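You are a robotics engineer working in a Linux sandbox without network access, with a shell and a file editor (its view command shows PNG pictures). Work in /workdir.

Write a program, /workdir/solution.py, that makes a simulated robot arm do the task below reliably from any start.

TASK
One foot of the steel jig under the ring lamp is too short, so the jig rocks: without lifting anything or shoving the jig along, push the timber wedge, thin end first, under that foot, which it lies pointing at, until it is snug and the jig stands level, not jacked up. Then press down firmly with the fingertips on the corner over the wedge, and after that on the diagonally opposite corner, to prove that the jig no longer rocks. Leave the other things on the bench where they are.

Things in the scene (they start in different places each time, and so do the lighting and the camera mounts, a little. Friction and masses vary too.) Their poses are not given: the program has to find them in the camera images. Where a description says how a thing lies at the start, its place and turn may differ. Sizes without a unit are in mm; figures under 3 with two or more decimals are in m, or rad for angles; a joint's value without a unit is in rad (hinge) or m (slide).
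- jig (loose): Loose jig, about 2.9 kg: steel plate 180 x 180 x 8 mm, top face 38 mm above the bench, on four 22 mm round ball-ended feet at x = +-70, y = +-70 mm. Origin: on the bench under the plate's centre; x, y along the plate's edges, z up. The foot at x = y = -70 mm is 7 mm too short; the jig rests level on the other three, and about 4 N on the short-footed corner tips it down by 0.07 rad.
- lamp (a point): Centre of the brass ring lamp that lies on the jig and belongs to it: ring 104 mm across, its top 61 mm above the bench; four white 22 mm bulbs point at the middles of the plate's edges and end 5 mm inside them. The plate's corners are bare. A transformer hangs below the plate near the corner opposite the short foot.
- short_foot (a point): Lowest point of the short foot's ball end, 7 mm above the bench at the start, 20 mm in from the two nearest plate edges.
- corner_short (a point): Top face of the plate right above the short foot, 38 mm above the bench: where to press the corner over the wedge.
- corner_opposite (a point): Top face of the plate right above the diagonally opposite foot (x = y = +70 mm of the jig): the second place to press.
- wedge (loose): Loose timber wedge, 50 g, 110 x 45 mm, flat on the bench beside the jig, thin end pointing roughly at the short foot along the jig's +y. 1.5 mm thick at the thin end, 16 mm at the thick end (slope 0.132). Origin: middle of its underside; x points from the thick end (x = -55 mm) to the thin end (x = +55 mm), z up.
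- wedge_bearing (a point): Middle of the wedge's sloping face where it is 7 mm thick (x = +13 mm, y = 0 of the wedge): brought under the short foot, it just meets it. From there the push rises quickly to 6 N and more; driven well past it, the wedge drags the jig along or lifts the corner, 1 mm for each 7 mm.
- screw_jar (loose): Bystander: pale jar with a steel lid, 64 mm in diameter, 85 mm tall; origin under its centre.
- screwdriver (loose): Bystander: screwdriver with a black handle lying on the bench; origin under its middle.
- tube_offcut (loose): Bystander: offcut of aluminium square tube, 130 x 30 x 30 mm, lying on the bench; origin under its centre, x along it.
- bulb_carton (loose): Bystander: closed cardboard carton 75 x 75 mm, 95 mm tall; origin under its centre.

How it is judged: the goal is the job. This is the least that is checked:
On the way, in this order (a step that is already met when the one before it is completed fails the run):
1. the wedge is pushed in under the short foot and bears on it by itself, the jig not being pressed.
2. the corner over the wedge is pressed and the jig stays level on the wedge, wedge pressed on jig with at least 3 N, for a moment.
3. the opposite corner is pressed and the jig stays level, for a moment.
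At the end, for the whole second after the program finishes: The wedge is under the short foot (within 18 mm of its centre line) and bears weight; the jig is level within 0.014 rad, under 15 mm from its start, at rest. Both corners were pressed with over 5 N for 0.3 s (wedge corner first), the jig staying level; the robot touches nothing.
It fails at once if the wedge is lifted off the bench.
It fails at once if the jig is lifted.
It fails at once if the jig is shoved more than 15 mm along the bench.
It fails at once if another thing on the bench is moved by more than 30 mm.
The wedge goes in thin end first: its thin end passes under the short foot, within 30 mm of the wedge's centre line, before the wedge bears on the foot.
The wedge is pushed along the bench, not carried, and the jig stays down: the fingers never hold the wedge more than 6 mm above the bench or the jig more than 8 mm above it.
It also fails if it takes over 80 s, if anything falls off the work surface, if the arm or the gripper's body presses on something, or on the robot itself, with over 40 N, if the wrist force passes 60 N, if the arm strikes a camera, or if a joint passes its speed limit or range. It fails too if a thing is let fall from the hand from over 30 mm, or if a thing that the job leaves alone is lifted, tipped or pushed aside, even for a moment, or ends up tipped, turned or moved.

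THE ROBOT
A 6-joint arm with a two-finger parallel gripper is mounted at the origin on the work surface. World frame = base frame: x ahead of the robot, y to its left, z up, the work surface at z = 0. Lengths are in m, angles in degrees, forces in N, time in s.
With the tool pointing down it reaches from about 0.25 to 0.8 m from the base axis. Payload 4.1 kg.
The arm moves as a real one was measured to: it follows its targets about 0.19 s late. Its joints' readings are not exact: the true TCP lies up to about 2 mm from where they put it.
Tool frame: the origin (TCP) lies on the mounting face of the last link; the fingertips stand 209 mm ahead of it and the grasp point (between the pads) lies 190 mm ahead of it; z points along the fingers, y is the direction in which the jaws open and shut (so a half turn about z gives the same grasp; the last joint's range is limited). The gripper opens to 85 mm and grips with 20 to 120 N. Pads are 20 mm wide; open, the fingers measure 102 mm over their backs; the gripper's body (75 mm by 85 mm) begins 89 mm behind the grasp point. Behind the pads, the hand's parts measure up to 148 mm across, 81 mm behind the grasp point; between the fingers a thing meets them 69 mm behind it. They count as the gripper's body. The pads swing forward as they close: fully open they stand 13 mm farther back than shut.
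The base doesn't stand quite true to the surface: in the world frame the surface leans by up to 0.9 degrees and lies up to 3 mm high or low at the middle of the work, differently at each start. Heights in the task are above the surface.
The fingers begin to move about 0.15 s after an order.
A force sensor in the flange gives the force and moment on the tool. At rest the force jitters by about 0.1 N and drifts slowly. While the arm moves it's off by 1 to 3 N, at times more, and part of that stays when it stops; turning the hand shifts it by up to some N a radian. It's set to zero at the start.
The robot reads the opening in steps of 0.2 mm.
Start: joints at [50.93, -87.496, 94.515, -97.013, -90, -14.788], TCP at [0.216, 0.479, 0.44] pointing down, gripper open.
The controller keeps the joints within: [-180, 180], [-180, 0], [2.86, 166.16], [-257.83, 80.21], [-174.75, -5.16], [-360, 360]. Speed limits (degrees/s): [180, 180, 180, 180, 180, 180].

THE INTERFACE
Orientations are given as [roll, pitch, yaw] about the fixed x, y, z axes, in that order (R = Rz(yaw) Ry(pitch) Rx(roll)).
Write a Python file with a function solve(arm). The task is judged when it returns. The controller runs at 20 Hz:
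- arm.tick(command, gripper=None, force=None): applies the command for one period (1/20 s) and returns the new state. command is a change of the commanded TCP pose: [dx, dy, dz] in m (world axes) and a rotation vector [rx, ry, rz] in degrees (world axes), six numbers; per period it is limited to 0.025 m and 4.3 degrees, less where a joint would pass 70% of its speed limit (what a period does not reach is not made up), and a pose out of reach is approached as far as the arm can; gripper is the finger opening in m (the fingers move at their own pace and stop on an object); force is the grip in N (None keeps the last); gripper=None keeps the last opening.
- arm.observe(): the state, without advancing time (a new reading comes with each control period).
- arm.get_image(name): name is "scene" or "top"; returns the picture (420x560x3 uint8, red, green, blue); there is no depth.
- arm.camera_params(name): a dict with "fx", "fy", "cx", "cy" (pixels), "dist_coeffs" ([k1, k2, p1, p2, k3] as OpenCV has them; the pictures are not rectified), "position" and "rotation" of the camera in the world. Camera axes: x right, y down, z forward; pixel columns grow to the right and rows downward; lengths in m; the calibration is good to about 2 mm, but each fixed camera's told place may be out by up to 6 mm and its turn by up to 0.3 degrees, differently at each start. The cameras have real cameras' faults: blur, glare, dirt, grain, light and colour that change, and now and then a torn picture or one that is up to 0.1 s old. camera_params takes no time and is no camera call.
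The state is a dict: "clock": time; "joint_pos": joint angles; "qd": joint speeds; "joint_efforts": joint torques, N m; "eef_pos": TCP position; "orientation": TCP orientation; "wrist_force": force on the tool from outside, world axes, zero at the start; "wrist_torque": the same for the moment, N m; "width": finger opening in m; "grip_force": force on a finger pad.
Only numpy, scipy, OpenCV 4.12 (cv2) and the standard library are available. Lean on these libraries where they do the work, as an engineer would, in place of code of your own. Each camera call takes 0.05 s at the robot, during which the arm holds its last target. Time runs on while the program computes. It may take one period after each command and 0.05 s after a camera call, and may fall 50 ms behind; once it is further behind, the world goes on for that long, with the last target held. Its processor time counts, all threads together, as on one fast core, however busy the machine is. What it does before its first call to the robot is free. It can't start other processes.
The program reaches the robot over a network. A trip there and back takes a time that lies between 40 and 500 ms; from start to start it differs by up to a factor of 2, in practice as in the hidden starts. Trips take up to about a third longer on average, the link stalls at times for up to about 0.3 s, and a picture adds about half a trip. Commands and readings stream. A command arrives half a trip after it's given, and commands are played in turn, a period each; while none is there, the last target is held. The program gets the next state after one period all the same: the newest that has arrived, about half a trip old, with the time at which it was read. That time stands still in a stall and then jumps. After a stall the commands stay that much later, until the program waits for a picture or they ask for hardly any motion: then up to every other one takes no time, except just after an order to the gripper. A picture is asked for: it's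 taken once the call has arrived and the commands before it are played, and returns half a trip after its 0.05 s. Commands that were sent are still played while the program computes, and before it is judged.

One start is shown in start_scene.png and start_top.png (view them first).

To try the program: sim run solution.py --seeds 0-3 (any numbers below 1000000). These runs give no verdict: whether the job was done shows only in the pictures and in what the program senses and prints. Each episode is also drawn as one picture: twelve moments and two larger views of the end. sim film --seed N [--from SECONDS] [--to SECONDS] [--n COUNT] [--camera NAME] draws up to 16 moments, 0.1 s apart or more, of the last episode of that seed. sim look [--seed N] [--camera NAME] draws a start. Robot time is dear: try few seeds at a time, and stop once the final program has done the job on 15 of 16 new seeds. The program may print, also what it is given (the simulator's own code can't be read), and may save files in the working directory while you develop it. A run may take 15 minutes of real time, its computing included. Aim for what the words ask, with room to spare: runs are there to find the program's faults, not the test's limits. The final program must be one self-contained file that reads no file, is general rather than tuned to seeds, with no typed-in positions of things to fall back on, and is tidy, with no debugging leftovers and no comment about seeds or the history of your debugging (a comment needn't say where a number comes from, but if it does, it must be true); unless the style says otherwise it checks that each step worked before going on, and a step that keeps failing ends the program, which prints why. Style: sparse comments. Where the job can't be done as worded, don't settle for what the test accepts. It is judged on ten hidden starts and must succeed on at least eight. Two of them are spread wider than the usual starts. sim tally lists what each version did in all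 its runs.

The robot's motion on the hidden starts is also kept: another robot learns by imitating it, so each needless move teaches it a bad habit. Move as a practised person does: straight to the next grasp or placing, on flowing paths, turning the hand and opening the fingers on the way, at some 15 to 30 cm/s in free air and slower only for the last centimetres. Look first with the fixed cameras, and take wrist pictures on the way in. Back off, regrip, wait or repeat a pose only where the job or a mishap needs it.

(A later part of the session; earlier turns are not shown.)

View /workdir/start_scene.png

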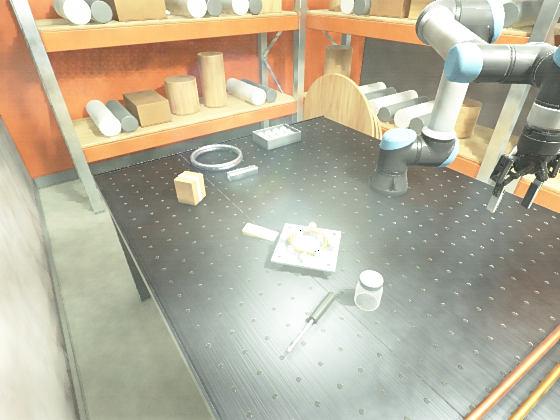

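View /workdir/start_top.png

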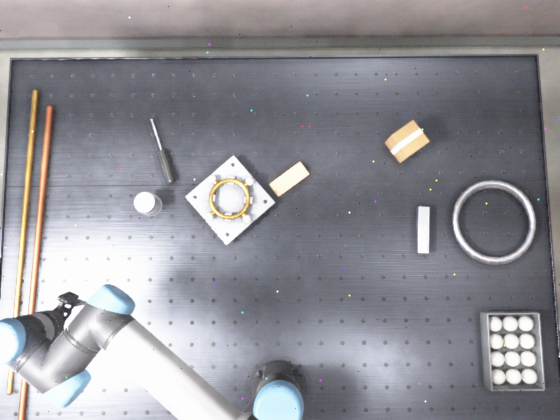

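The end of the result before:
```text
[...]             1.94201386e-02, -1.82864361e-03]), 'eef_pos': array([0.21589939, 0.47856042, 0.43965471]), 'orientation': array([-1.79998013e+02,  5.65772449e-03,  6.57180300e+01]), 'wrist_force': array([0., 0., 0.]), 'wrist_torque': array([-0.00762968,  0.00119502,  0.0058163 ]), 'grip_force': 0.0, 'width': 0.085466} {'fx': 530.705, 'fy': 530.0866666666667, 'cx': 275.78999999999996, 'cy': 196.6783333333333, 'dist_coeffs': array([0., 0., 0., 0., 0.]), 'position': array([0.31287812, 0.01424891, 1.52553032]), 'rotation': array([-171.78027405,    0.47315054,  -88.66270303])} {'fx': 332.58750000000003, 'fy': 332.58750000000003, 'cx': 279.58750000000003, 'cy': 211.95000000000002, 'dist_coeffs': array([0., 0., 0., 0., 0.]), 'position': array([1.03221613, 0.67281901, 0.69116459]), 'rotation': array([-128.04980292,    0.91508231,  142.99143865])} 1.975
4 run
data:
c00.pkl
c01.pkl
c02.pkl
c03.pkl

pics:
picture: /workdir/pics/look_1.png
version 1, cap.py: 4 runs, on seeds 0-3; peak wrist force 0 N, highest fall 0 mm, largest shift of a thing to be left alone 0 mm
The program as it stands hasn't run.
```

```bash
cd /workdir; cat > cap.py <<'E'
import numpy as np, pickle, time, os
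def solve(arm):
    d={'state':arm.observe()}
    for n in ('top','scene'):
        d[n+'_p']=arm.camera_params(n)
        d[n]=[arm.get_image(n) for _ in range(2)]
    d['end']=arm.observe()
    k=len(os.listdir('/workdir/data'))
    pickle.dump(d,open('/workdir/data/c%02d.pkl'%k,'wb'))
    print(k,d['end']['clock'])
E
for s in 4 5 6 7 8 9 10 11; do sim run cap.py --seeds $s | tail -1; done
cat > mont.py <<'E'
import pickle,cv2,numpy as np,glob
D=[pickle.load(open(f,'rb')) for f in sorted(glob.glob('data/c*.pkl'))]
for n in('top','scene'):
    ims=[d[n][0][...,::-1] for d in D]
    cv2.imwrite(f'pics/m_{n}.png',np.vstack([np.hstack(ims[i:i+3]) for i in range(0,12,3)]))
E
python3 mont.py
```

View /workdir/pics/m_top.png

View /workdir/pics/m_scene.png

View /workdir/pics/look_1.png

```text
1 run
1 run
1 run
1 run
1 run
1 run
1 run
1 run
```

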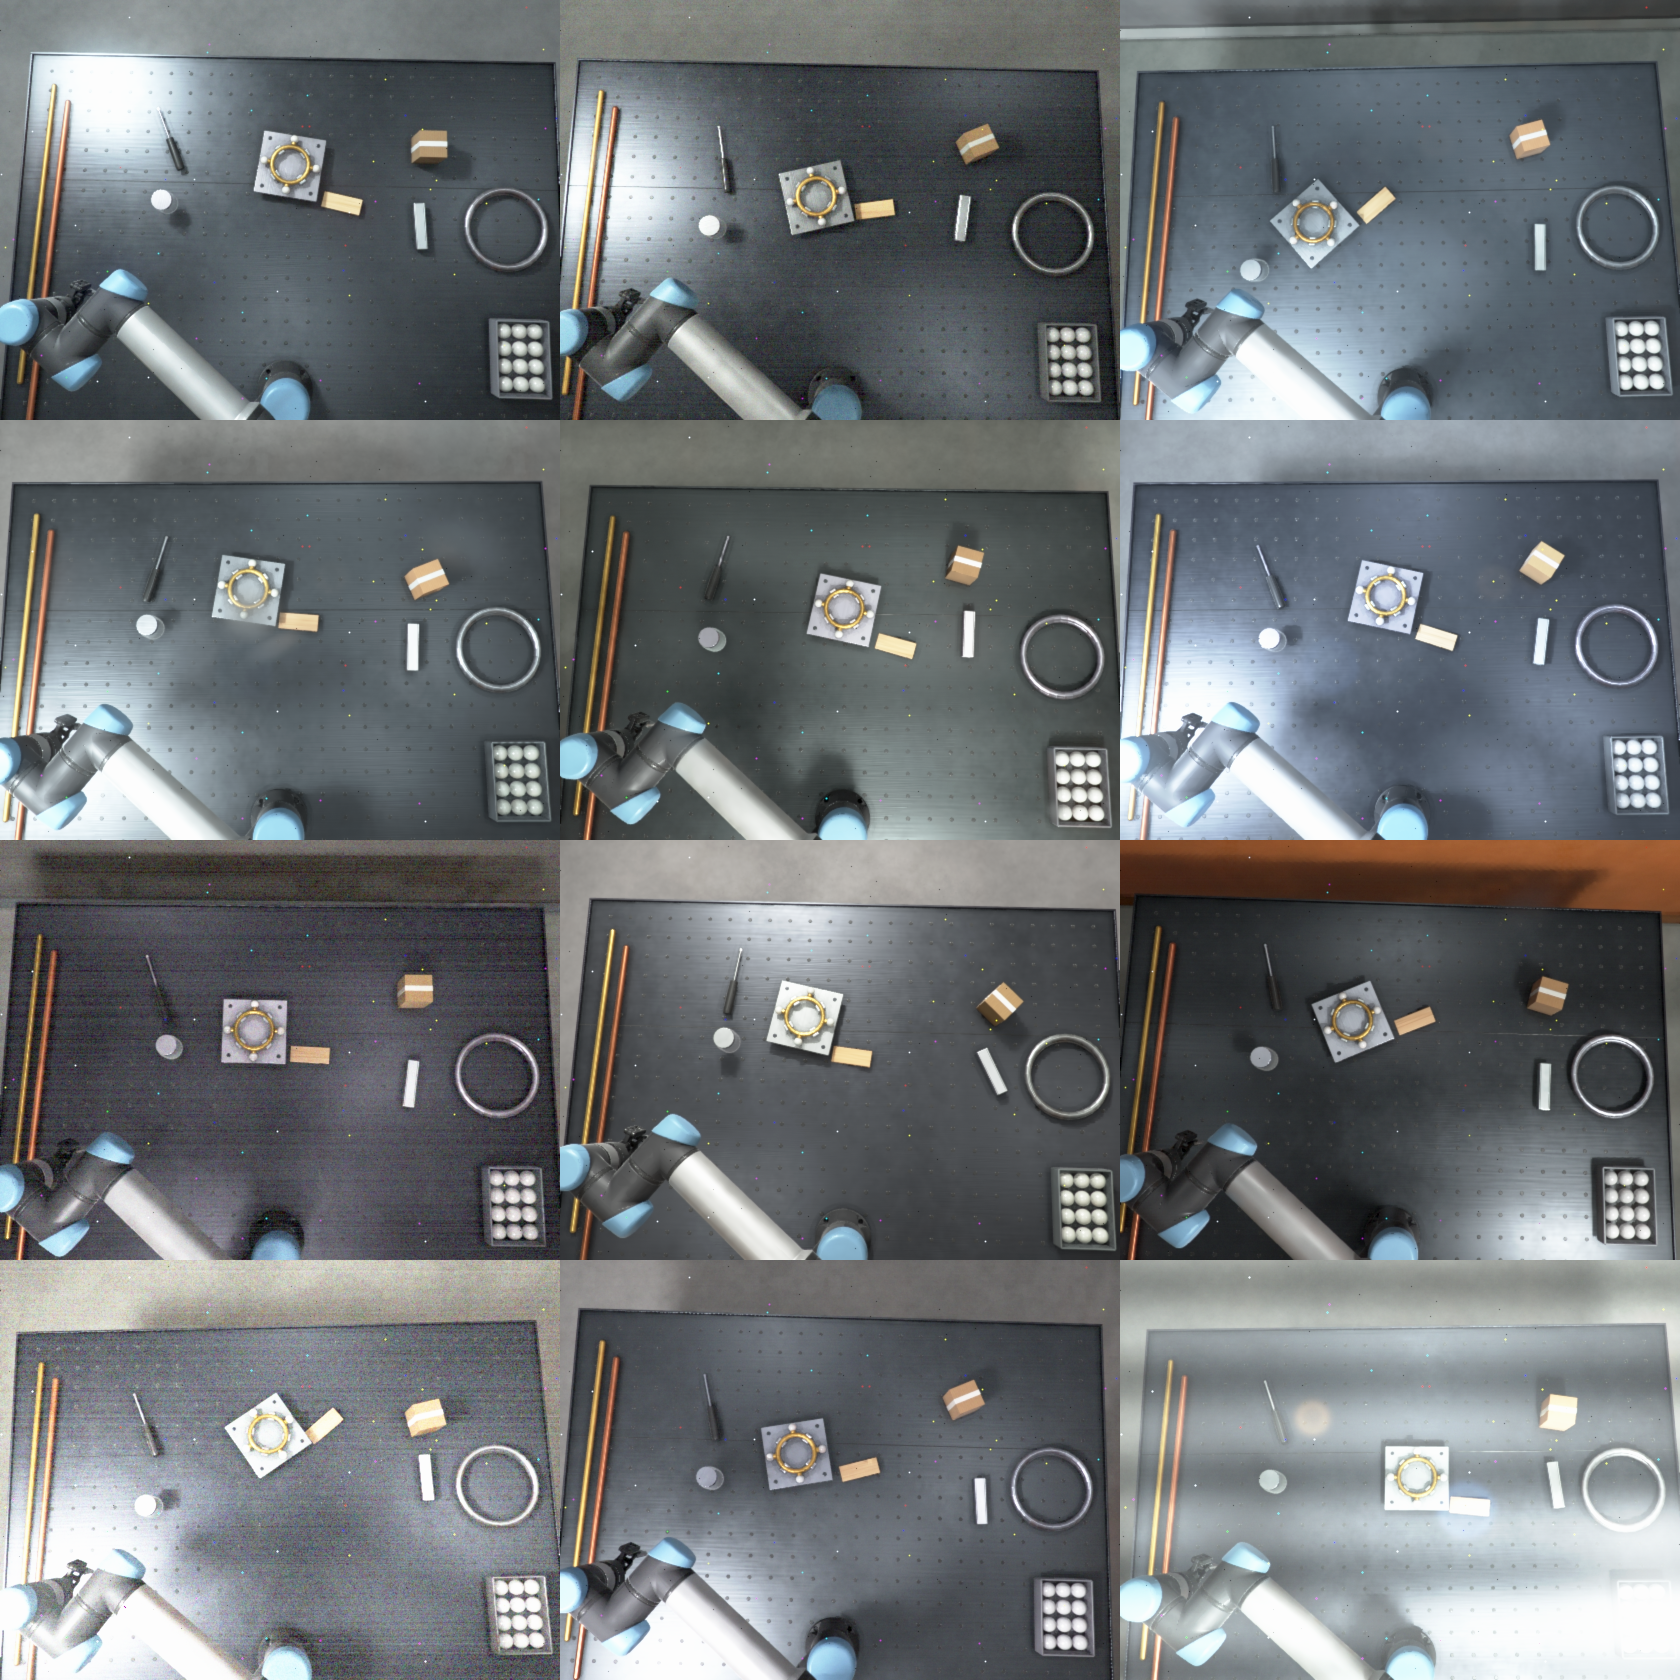

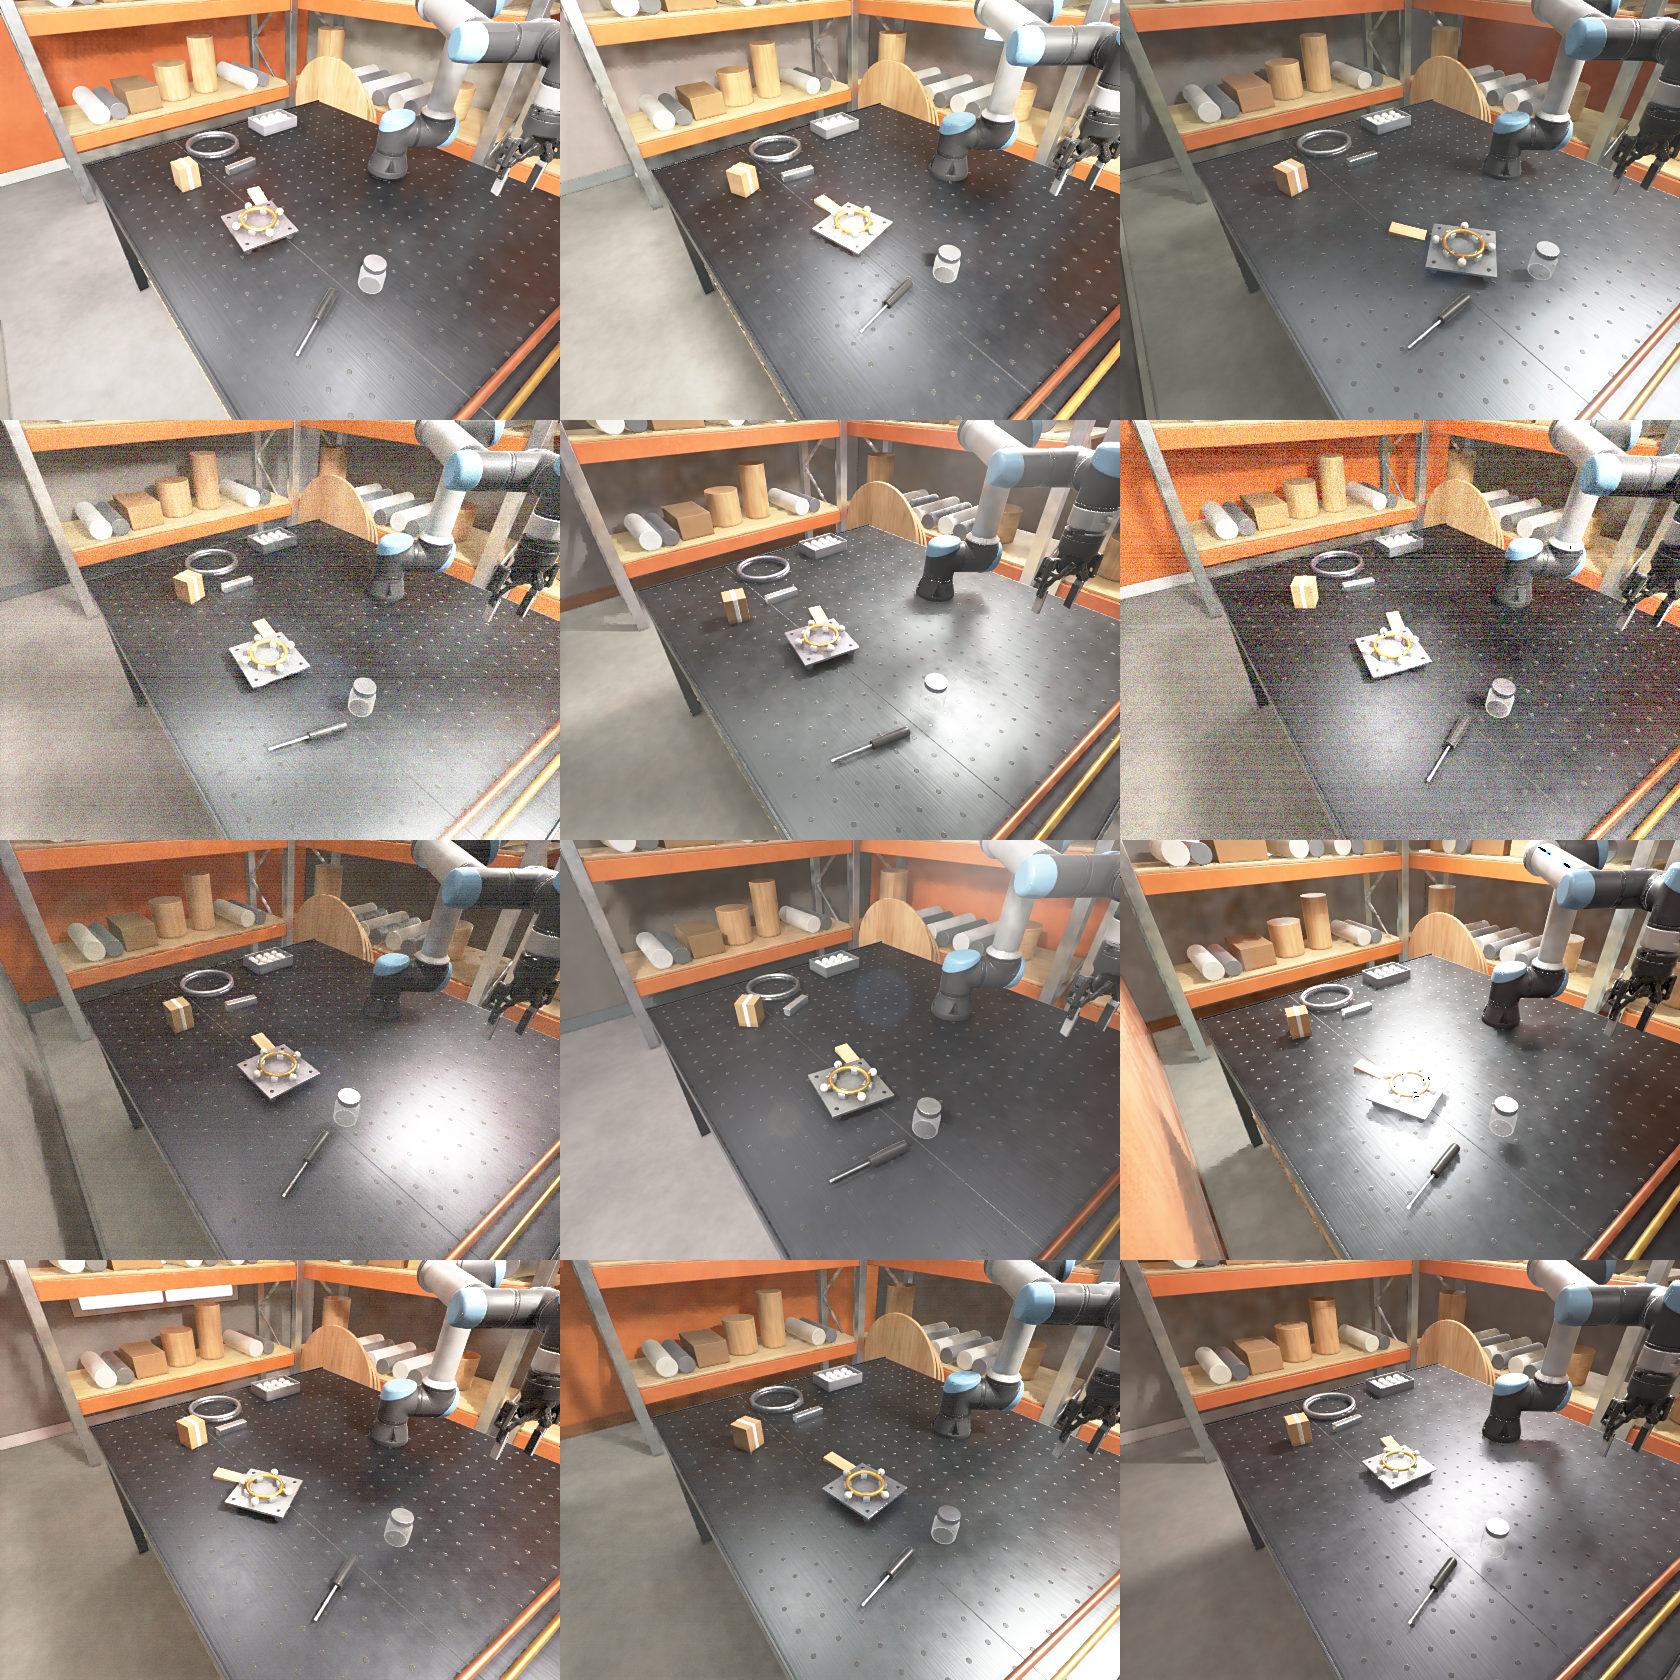

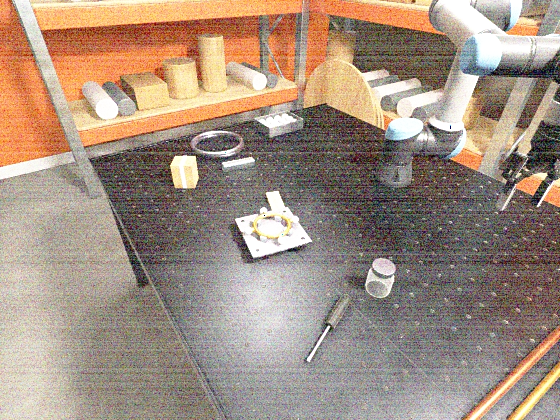

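```bash
cd /workdir; cat > mont2.py <<'E'
import pickle,cv2,numpy as np,glob
from scipy.spatial.transform import Rotation as Rot
D=[pickle.load(open(f,'rb')) for f in sorted(glob.glob('data/c*.pkl'))]
def proj(p,P):
    R=Rot.from_euler('xyz',p['rotation'],degrees=True).as_matrix()
    c=(P-p['position'])@R
    return np.stack([p['fx']*c[...,0]/c[...,2]+p['cx'],p['fy']*c[...,1]/c[...,2]+p['cy']],-1)
for n in('top','scene'):
    ims=[]
    for d in D:
        X,Y=np.meshgrid(np.arange(.75,.35,-.001),np.arange(.30,-.30,-.001),indexing='ij')
        uv=proj(d[n+'_p'],np.stack([X,Y,X*0+.038],-1)).astype('f4')
        ims.append(cv2.remap(d[n][0],uv[...,0],uv[...,1],cv2.INTER_CUBIC)[...,::-1])
    cv2.imwrite(f'pics/m_{n}.png',np.vstack([np.hstack(ims[i:i+3]) for i in range(0,12,3)]))
E
python3 mont2.py
```

View /workdir/pics/m_top.png

View /workdir/pics/m_scene.png

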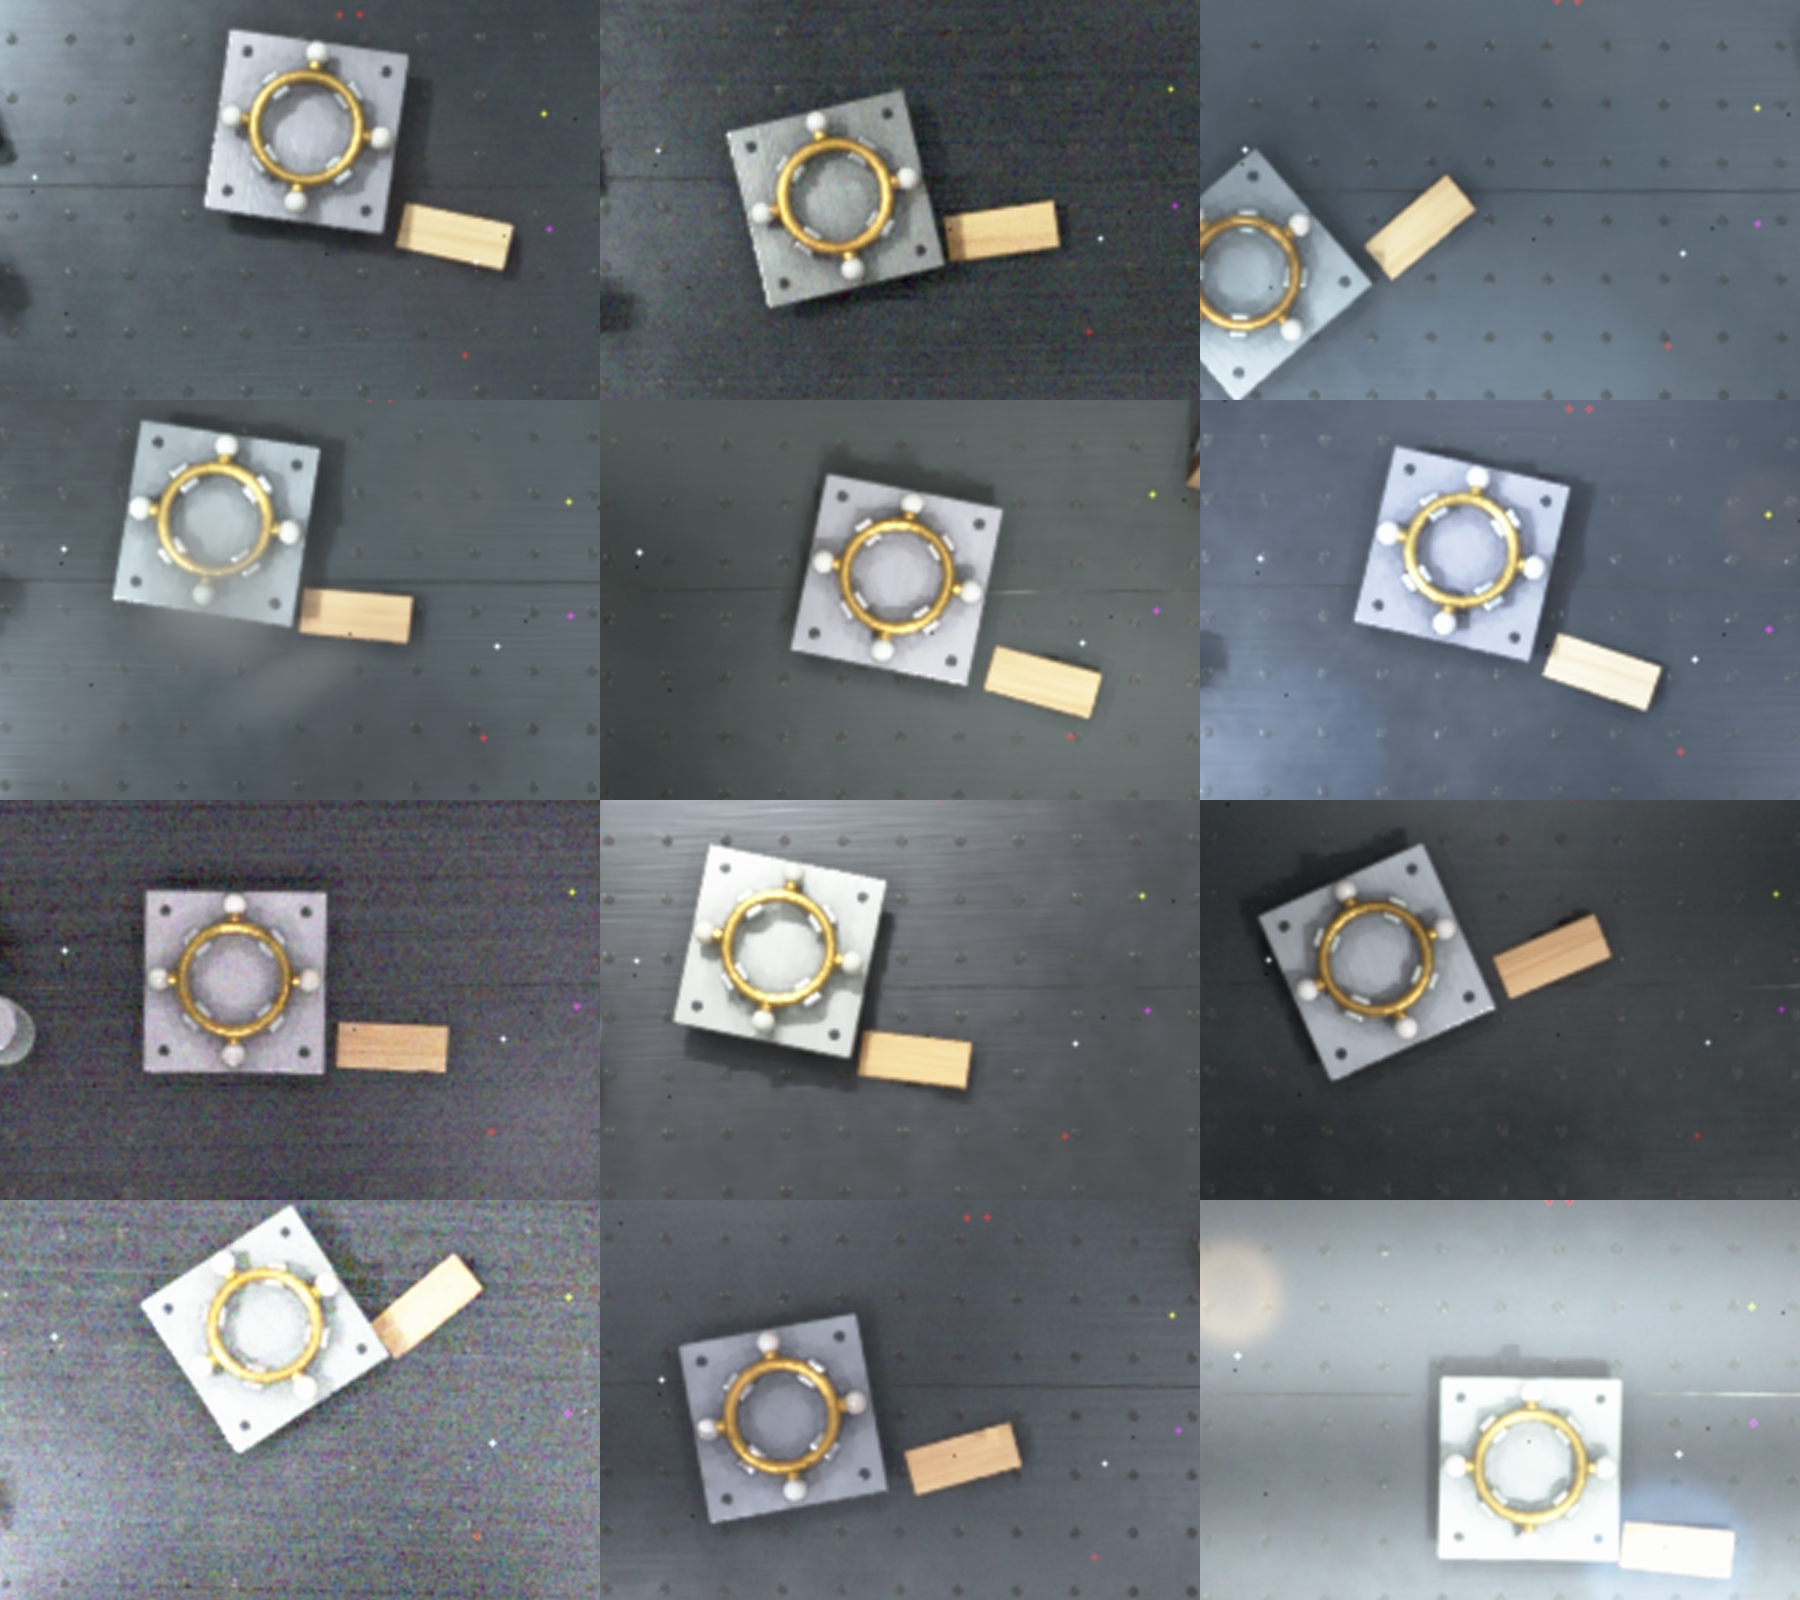

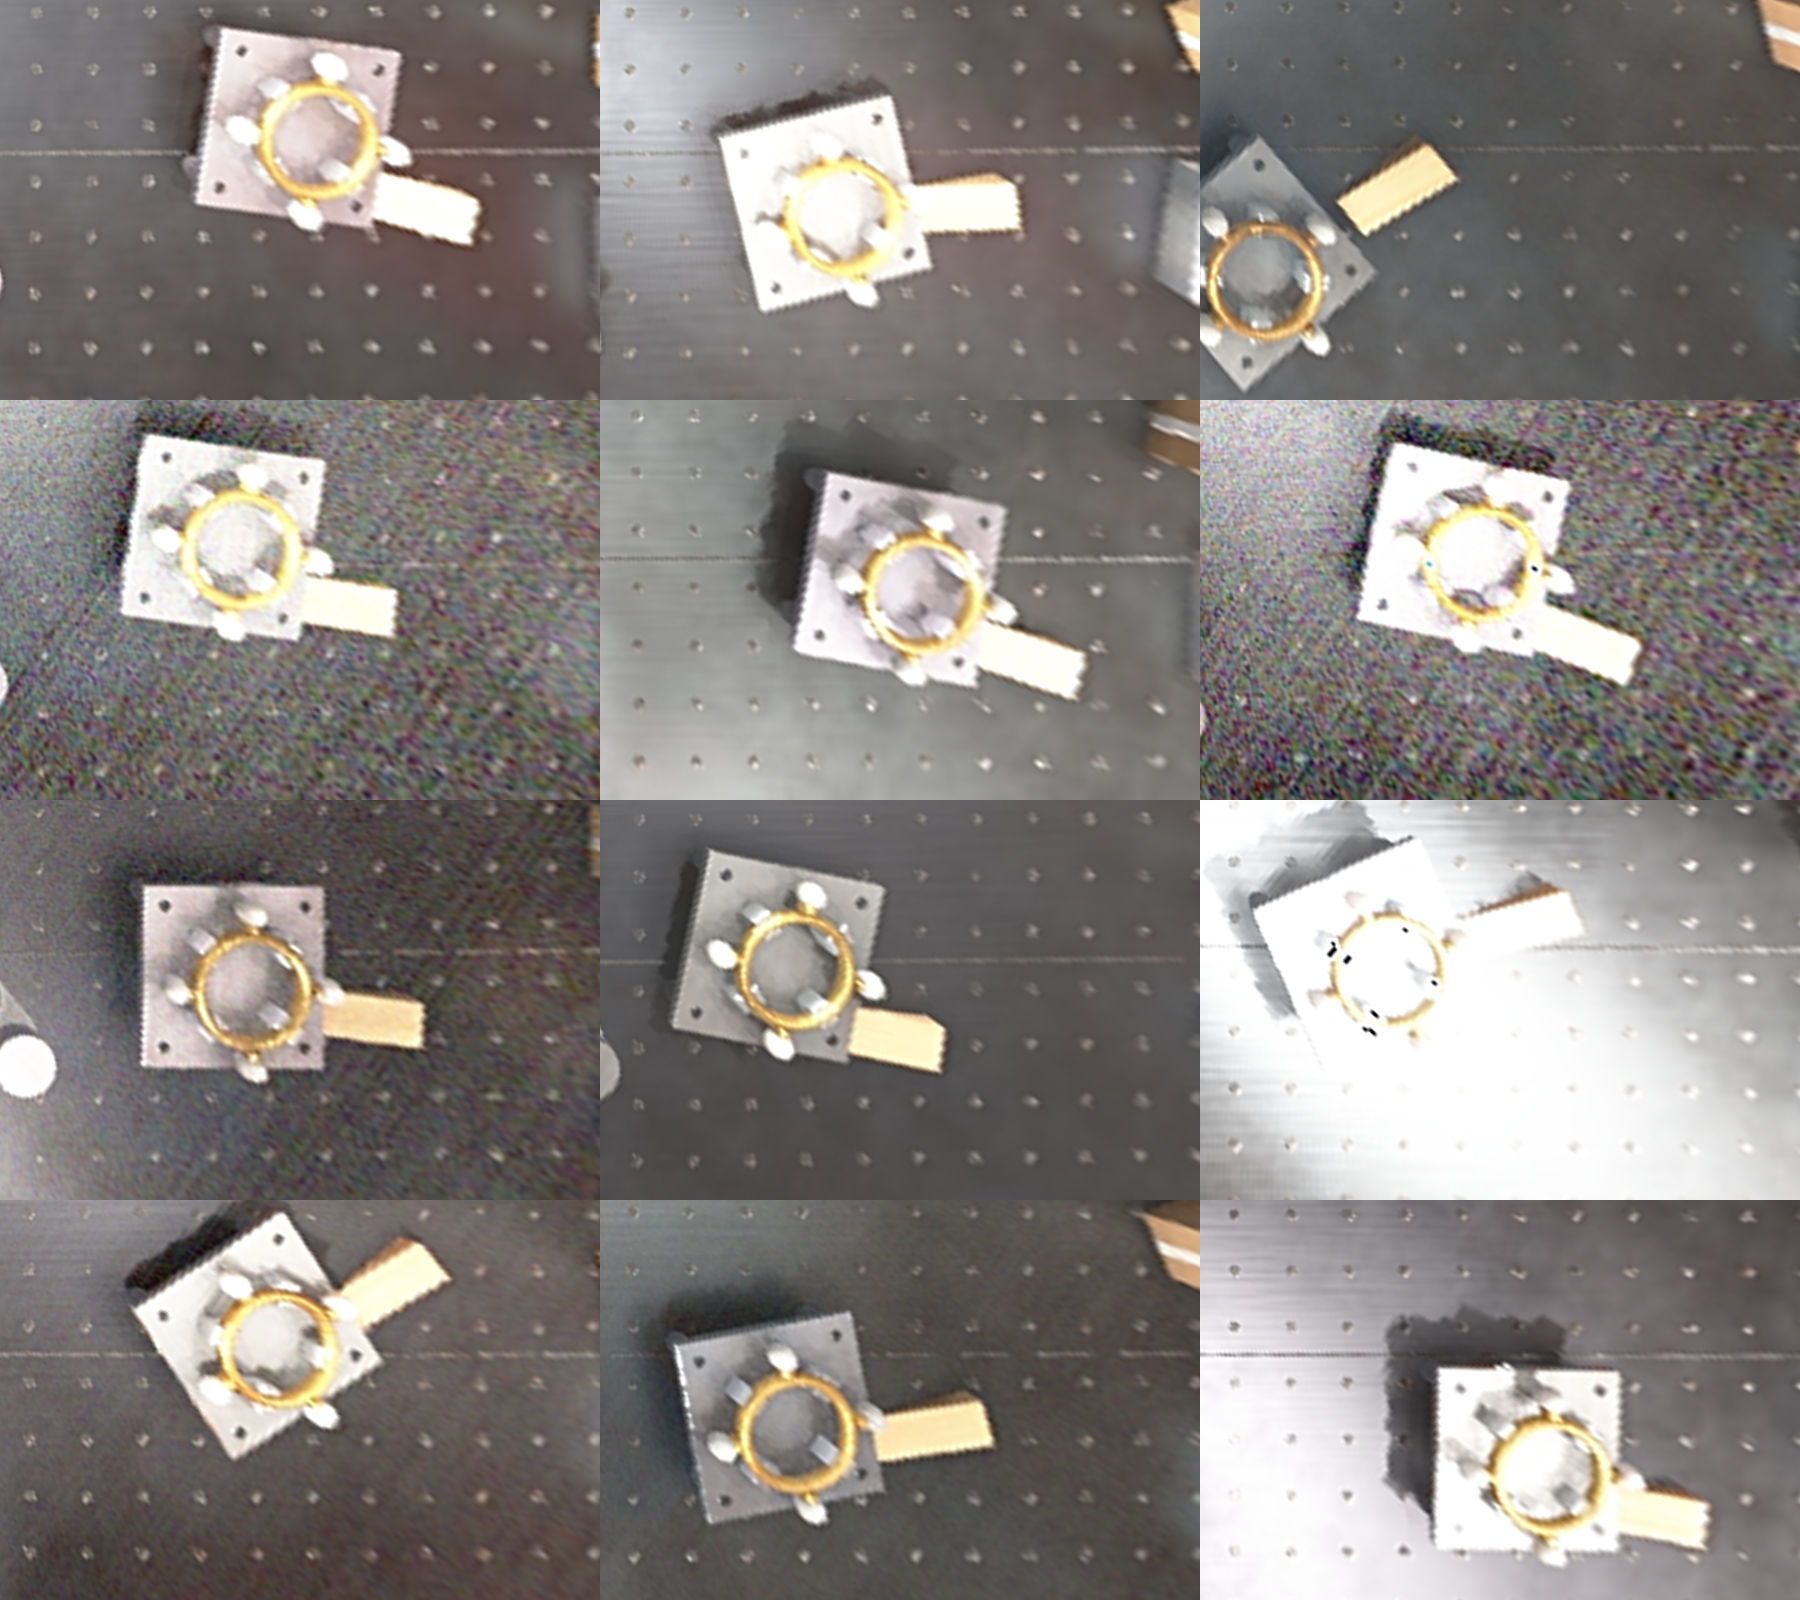

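```bash
cd /workdir; cat > vis.py <<'E'
import cv2
import numpy as np
from scipy.optimize import minimize
from scipy.spatial.transform import Rotation

cv2.setNumThreads(1)

PLATE_HALF, PLATE_TOP, FOOT = 0.090, 0.038, 0.070
RING_RADIUS, RING_HEIGHT = 0.052, 0.055
WEDGE_HALF_LENGTH, WEDGE_HALF_WIDTH = 0.055, 0.0225
WEDGE_THIN, WEDGE_THICK, WEDGE_BEARING = 0.0015, 0.016, 0.013


class Failure(Exception):
    pass


def heading(angle):
    return np.array([np.cos(angle), np.sin(angle)])


def place(poses, points):
    """Points (n, 3) of a thing at planar poses (..., 3) -> world points (..., n, 3)."""
    x, y, a = np.moveaxis(np.asarray(poses, float)[..., None], -2, 0)
    px, py, pz = np.asarray(points, float).T
    c, s = np.cos(a), np.sin(a)
    return np.stack([x + c * px - s * py, y + s * px + c * py, pz + 0 * x], -1)


def grid(*axes):
    return np.stack(np.meshgrid(*axes, indexing="ij"), -1)


class View:
    """A fixed camera's picture, sampled at world points."""

    def __init__(self, params, picture):
        self.origin = np.asarray(params["position"], float)
        self.axes = Rotation.from_euler("xyz", params["rotation"], degrees=True).as_matrix()
        self.focal = np.array([params["fx"], params["fy"]])
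        self.centre = np.array([params["cx"], params["cy"]])
        matrix = np.array([[params["fx"], 0, params["cx"]], [0, params["fy"], params["cy"]], [0, 0, 1]])
        picture = cv2.undistort(picture, matrix, np.asarray(params["dist_coeffs"], float))
        r, g, b = cv2.split(cv2.GaussianBlur(picture.astype(np.float32), (0, 0), 0.6))
        self.grey = (r + g + b) / 3
        self.yellow = (r + g) / 2 - b
        self.timber = r + 0.5 * (r - b)

    def sample(self, layer, points):
        local = (points - self.origin) @ self.axes
        pixels = (local[..., :2] / local[..., 2:] * self.focal + self.centre).astype(np.float32)
        values = cv2.remap(layer, pixels.reshape(-1, pixels.shape[-2], 2), None, cv2.INTER_LINEAR,
                           borderMode=cv2.BORDER_REPLICATE)
        return values.reshape(points.shape[:-1])


def find_ring(view, centre, span, cell):
    """Best match of the brass ring within span of centre: (xy, correlation)."""
    half = round((RING_RADIUS + 0.02) / cell)
    ticks = np.arange(-half, half + 1) * cell
    radius = np.linalg.norm(grid(ticks, ticks), axis=-1)
    template = np.exp(-0.5 * ((radius - RING_RADIUS) / 0.005) ** 2).astype(np.float32)
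    xs, ys = (c + np.arange(-round(s / cell) - half, round(s / cell) + half + 1) * cell
              for c, s in zip(centre, span))
    plan = view.sample(view.yellow, grid(xs, ys, [RING_HEIGHT])[:, :, 0])
    match = cv2.matchTemplate(plan, template, cv2.TM_CCOEFF_NORMED)
    _, score, _, (j, i) = cv2.minMaxLoc(match)
    return np.array([xs[i + half], ys[j + half]]), score


class Outline:
    """Scores poses of a rectangular top face by how much brighter it is inside its four edges."""

    def __init__(self, view, layer, half, heights, along):
        self.view, self.layer = view, layer
        half = np.array(half)
        normals = np.array([[1, 0], [0, 1], [-1, 0], [0, -1]])
        edges = (normals[:, None] + normals[:, None, ::-1] * np.array(along)[:, None]) * half
        xy = np.stack([edges + side * 0.003 * normals[:, None] for side in (-1, 1)]).reshape(-1, 2)
        self.points = np.column_stack([xy, np.interp(xy[:, 0], [-half[0], half[0]], heights)])

    def contrasts(self, poses):
        values = self.view.sample(self.layer, place(poses, self.points))
        values = values.reshape(*values.shape[:-1], 2, 4, -1)
        step = values[..., 0, :, :] - values[..., 1, :, :]
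        return (step / np.sqrt(np.abs(step) + 10)).mean(-1)

    def fit(self, guesses):
        guesses = guesses.reshape(-1, 3)
        best = guesses[np.argmax(self.contrasts(guesses).sum(-1))]
        unit = np.array([0.002, 0.002, 0.03])
        result = minimize(lambda d: -self.contrasts(best + d * unit).sum(), np.zeros(3), method="Nelder-Mead",
                          options=dict(initial_simplex=np.vstack([np.zeros(3), np.eye(3)]), xatol=0.03, fatol=0.1))
        pose = best + result.x * unit
        return pose, self.contrasts(pose)


def find_jig_and_wedge(view):
    ring, score = find_ring(view, (0.5, 0.0), (0.3, 0.5), 0.004)
    ring, score = find_ring(view, ring, (0.008, 0.008), 0.001)
    plate = Outline(view, view.grey, (PLATE_HALF, PLATE_HALF), (PLATE_TOP, PLATE_TOP),
                    np.r_[np.linspace(-0.9, -0.25, 10), np.linspace(0.25, 0.9, 10)])
    shifts = np.array([-0.003, 0, 0.003])
    jig, pc = plate.fit(grid(ring[0] + shifts, ring[1] + shifts, np.radians(np.arange(0, 90, 2))))
    face = Outline(view, view.timber, (WEDGE_HALF_LENGTH, WEDGE_HALF_WIDTH), (WEDGE_THICK, WEDGE_THIN),
                   np.linspace(-0.85, 0.85, 8))
    offsets = grid(-FOOT + np.arange(-0.028, 0.029, 0.004), -np.arange(0.125, 0.23, 0.004),
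                   np.pi / 2 + np.radians(np.arange(-24, 25, 4))).reshape(-1, 3)
    turns = jig + np.outer(np.arange(4), [0, 0, np.pi / 2])
    guesses = place(turns, offsets)
    guesses[..., 2] += turns[:, 2:]
    wedge, wc = face.fit(guesses)
    jig = turns[np.argmax(np.cos(wedge[2] - np.pi / 2 - turns[:, 2]))]
    return ring,score,jig,pc,wedge,wc
E
cat > tv.py <<'E'
import pickle,glob,time,sys
from vis import *
np.set_printoptions(precision=1,suppress=True,linewidth=200)
ims=[]
for f in sorted(glob.glob('data/c*.pkl')):
    d=pickle.load(open(f,'rb'))
    for k in range(2):
        t=time.process_time()
        v=View(d['top_p'],d['top'][k]); ring,sc,jig,pc,w,wc=find_jig_and_wedge(v)
        t=time.process_time()-t
        s=View(d['scene_p'],d['scene'][k]); r2,s2=find_ring(s,ring,(.03,.03),.001)
        foot=place(jig,[[-FOOT,-FOOT,0]])[0,:2]; u=heading(w[2]); n=heading(w[2]+np.pi/2)
        print(f[5:8],'%.2f'%t,jig[:2]*1e3,'%.1f'%np.degrees(jig[2]),(ring-jig[:2])*1e3,'%.2f %.2f'%(sc,s2),(r2-ring)*1e3,pc,wc,'along %.1f lat %.1f ang %.1f'%((foot-w[:2])@u*1e3,(foot-w[:2])@n*1e3,np.degrees(w[2]-jig[2])-90))
    P=grid(jig[0]-np.arange(-.15,.15,.0007),jig[1]-np.arange(-.14,.28,.0007),[.038])[:,:,0]
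    im=np.dstack([v.sample(d['top'][1][...,c].astype('f4'),P) for c in (2,1,0)]).astype('u1').copy()
    for pts in (place(jig,[[a*.09,b*.09,.038] for a,b in((1,1),(1,-1),(-1,-1),(-1,1))]),place(w,[[a*.055,b*.0225,.016 if a<0 else .0015] for a,b in((1,1),(1,-1),(-1,-1),(-1,1))])):
        q=v.origin+(pts-v.origin)*((.038-v.origin[2])/(pts[:,2:]-v.origin[2]))
        px=np.c_[(P[0,0,1]-q[:,1])/.0007,(P[0,0,0]-q[:,0])/.0007]
        cv2.polylines(im,[np.round(px).astype('i4')],True,(0,0,255),1)
    ims.append(im)
cv2.imwrite('pics/fit.png',np.vstack([np.hstack(ims[i:i+3]) for i in range(0,12,3)]))
E
python3 tv.py
```

View /workdir/pics/fit.png

```text
c00 0.23 [618.9  -5.8] 351.6 [ 0.1 -0.2] 0.96 0.88 [1. 6.] [ 9.8 10.1  9.4  8.9] [ 9.7 11.7 12.2 11.3] along 95.0 lat 0.4 ang -4.9
c00 0.11 [618.9  -5.8] 351.6 [ 0.1 -0.2] 0.96 0.88 [1. 6.] [ 9.8 10.1  9.5  8.9] [ 9.7 11.8 12.2 11.2] along 95.1 lat -0.2 ang -4.6
c01 0.13 [551.3  65.1] 13.6 [ 0.7 -0.1] 0.96 0.83 [-5.  9.] [8.2 9.4 9.2 8.7] [ 8.7 11.6 12.6 12. ] along 86.9 lat 11.9 ang -5.9
c01 0.10 [551.4  65.2] 13.6 [ 0.6 -0.2] 0.96 0.85 [-5.  9.] [8.5 9.5 9.4 8.9] [ 8.7 11.6 12.5 11.9] along 86.6 lat 11.1 ang -5.6
c02 0.10 [475.1 254.2] 40.7 [0.9 0.8] 0.95 0.93 [ 9. -8.] [7.  8.5 8.6 8.5] [10.9 11.3 11.6 11.3] along 94.0 lat -1.4 ang -1.2
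c02 0.10 [475.1 254.2] 40.7 [0.9 0.8] 0.95 0.93 [ 9. -8.] [6.7 8.3 8.4 8.1] [10.6 11.2 11.4 11.3] along 94.0 lat -1.3 ang -1.1
c03 0.11 [626.9  83.9] 351.0 [0.1 0.1] 0.91 0.87 [-14.  -8.] [8.8 7.  9.4 9.2] [ 8.5 11.  12.  11. ] along 82.7 lat 0.8 ang 3.2
c03 0.10 [626.9  83.9] 351.0 [0.1 0.1] 0.91 0.86 [-15.  -9.] [8.5 6.7 9.  8.8] [ 8.2 10.8 11.8 11. ] along 82.6 lat 1.4 ang 2.9
c04 0.11 [570.9   3.6] 348.4 [ 0.1 -0.6] 0.96 0.84 [-1. -5.] [9.3 9.9 9.4 9.7] [11.1 10.8 11.3 11.4] along 95.2 lat 9.3 ang -4.1
c04 0.12 [570.9   3.6] 348.4 [ 0.1 -0.6] 0.96 0.85 [-1. -5.] [ 9.3 10.   9.5  9.5] [11.1 11.  11.3 11.3] along 95.2 lat 9.2 ang -4.1
c05 0.11 [596.5  38.5] 346.9 [ 0.5 -0.5] 0.93 0.86 [ 3. -2.] [ 9.3  9.6 10.2  9.9] [11.3 11.2 11.9 11.2] along 94.8 lat 1.7 ang -6.6
c05 0.11 [596.6  38.4] 347.0 [ 0.4 -0.4] 0.93 0.87 [ 3. -2.] [ 9.3  9.7 10.3  9.9] [11.2 11.2 11.9 11.3] along 94.9 lat 1.2 ang -6.4
c06 0.10 [568.3  65.6] -0.7 [0.7 0.4] 0.94 0.92 [ 3. -1.] [9.7 9.4 9.4 9.3] [10.6 11.3 11.3 11.2] along 89.5 lat 13.1 ang -2.2
c06 0.11 [568.2  65.7] -0.7 [0.8 0.3] 0.94 0.92 [ 3. -1.] [9.2 9.2 9.5 9.3] [10.4 11.1 11.4 11.3] along 89.4 lat 13.5 ang -2.3
c07 0.11 [599.1 120.4] 348.3 [-0.1 -0.4] 0.94 0.87 [-7.  0.] [ 9.2 11.  10.8  8.9] [10.4 12.1 12.3 11.3] along 82.7 lat -10.6 ang 4.2
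c07 0.11 [599.1 120.4] 348.3 [-0.1 -0.4] 0.94 0.87 [-7.  0.] [ 9.2 11.  10.9  8.9] [10.4 12.1 12.3 11.4] along 82.9 lat -10.2 ang 4.0
c08 0.10 [588.1 123.5] 24.0 [ 0.9 -0.5] 0.95 0.81 [5. 5.] [9.2 9.3 9.7 8.9] [10.9 11.5 11.1 10.9] along 95.2 lat 10.9 ang -2.1
c08 0.10 [588.2 123.6] 24.0 [ 0.8 -0.6] 0.95 0.80 [4. 5.] [10.3  9.8 10.2  9.6] [11.1 11.6 11.5 11.4] along 95.4 lat 10.3 ang -1.8
c09 0.11 [620.8  35.9] 33.2 [ 1.2 -0.9] 0.93 0.88 [-8.  6.] [ 9.6  9.8 10.6  9.4] [ 4.8 10.1 11.5  9.8] along 84.7 lat -4.7 ang 6.2
c09 0.11 [620.7  35.9] 33.1 [ 1.3 -0.9] 0.92 0.88 [-8.  6.] [ 9.3  9.4 10.5  9.1] [ 4.3  9.7 11.1  9.3] along 85.2 lat -4.0 ang 6.0
c10 0.11 [532.1 117.2] 10.5 [-0.1 -0.2] 0.96 0.93 [-1.  2.] [8.2 7.9 8.2 8.3] [11.1 11.5 11.5 11.4] along 100.6 lat -8.0 ang 4.3
c10 0.11 [532.1 117.2] 10.5 [-0.1 -0.2] 0.96 0.93 [-1.  2.] [7.5 7.3 7.6 7.6] [10.4 10.9 10.8 10.8] along 100.7 lat -7.6 ang 4.2
c11 0.12 [481.6 -28.8] 358.8 [ 0.4 -0.2] 0.95 0.89 [8. 1.] [9.1 6.5 7.1 8.4] [4.7 5.4 7.4 8.7] along 84.3 lat 0.5 ang -4.3
c11 0.11 [481.8 -28.8] 358.9 [ 1.2 -0.2] 0.92 0.90 [7. 0.] [8.9 8.6 6.8 8.2] [7.6 8.7 9.6 9.8] along 83.9 lat 0.1 ang -4.4
```

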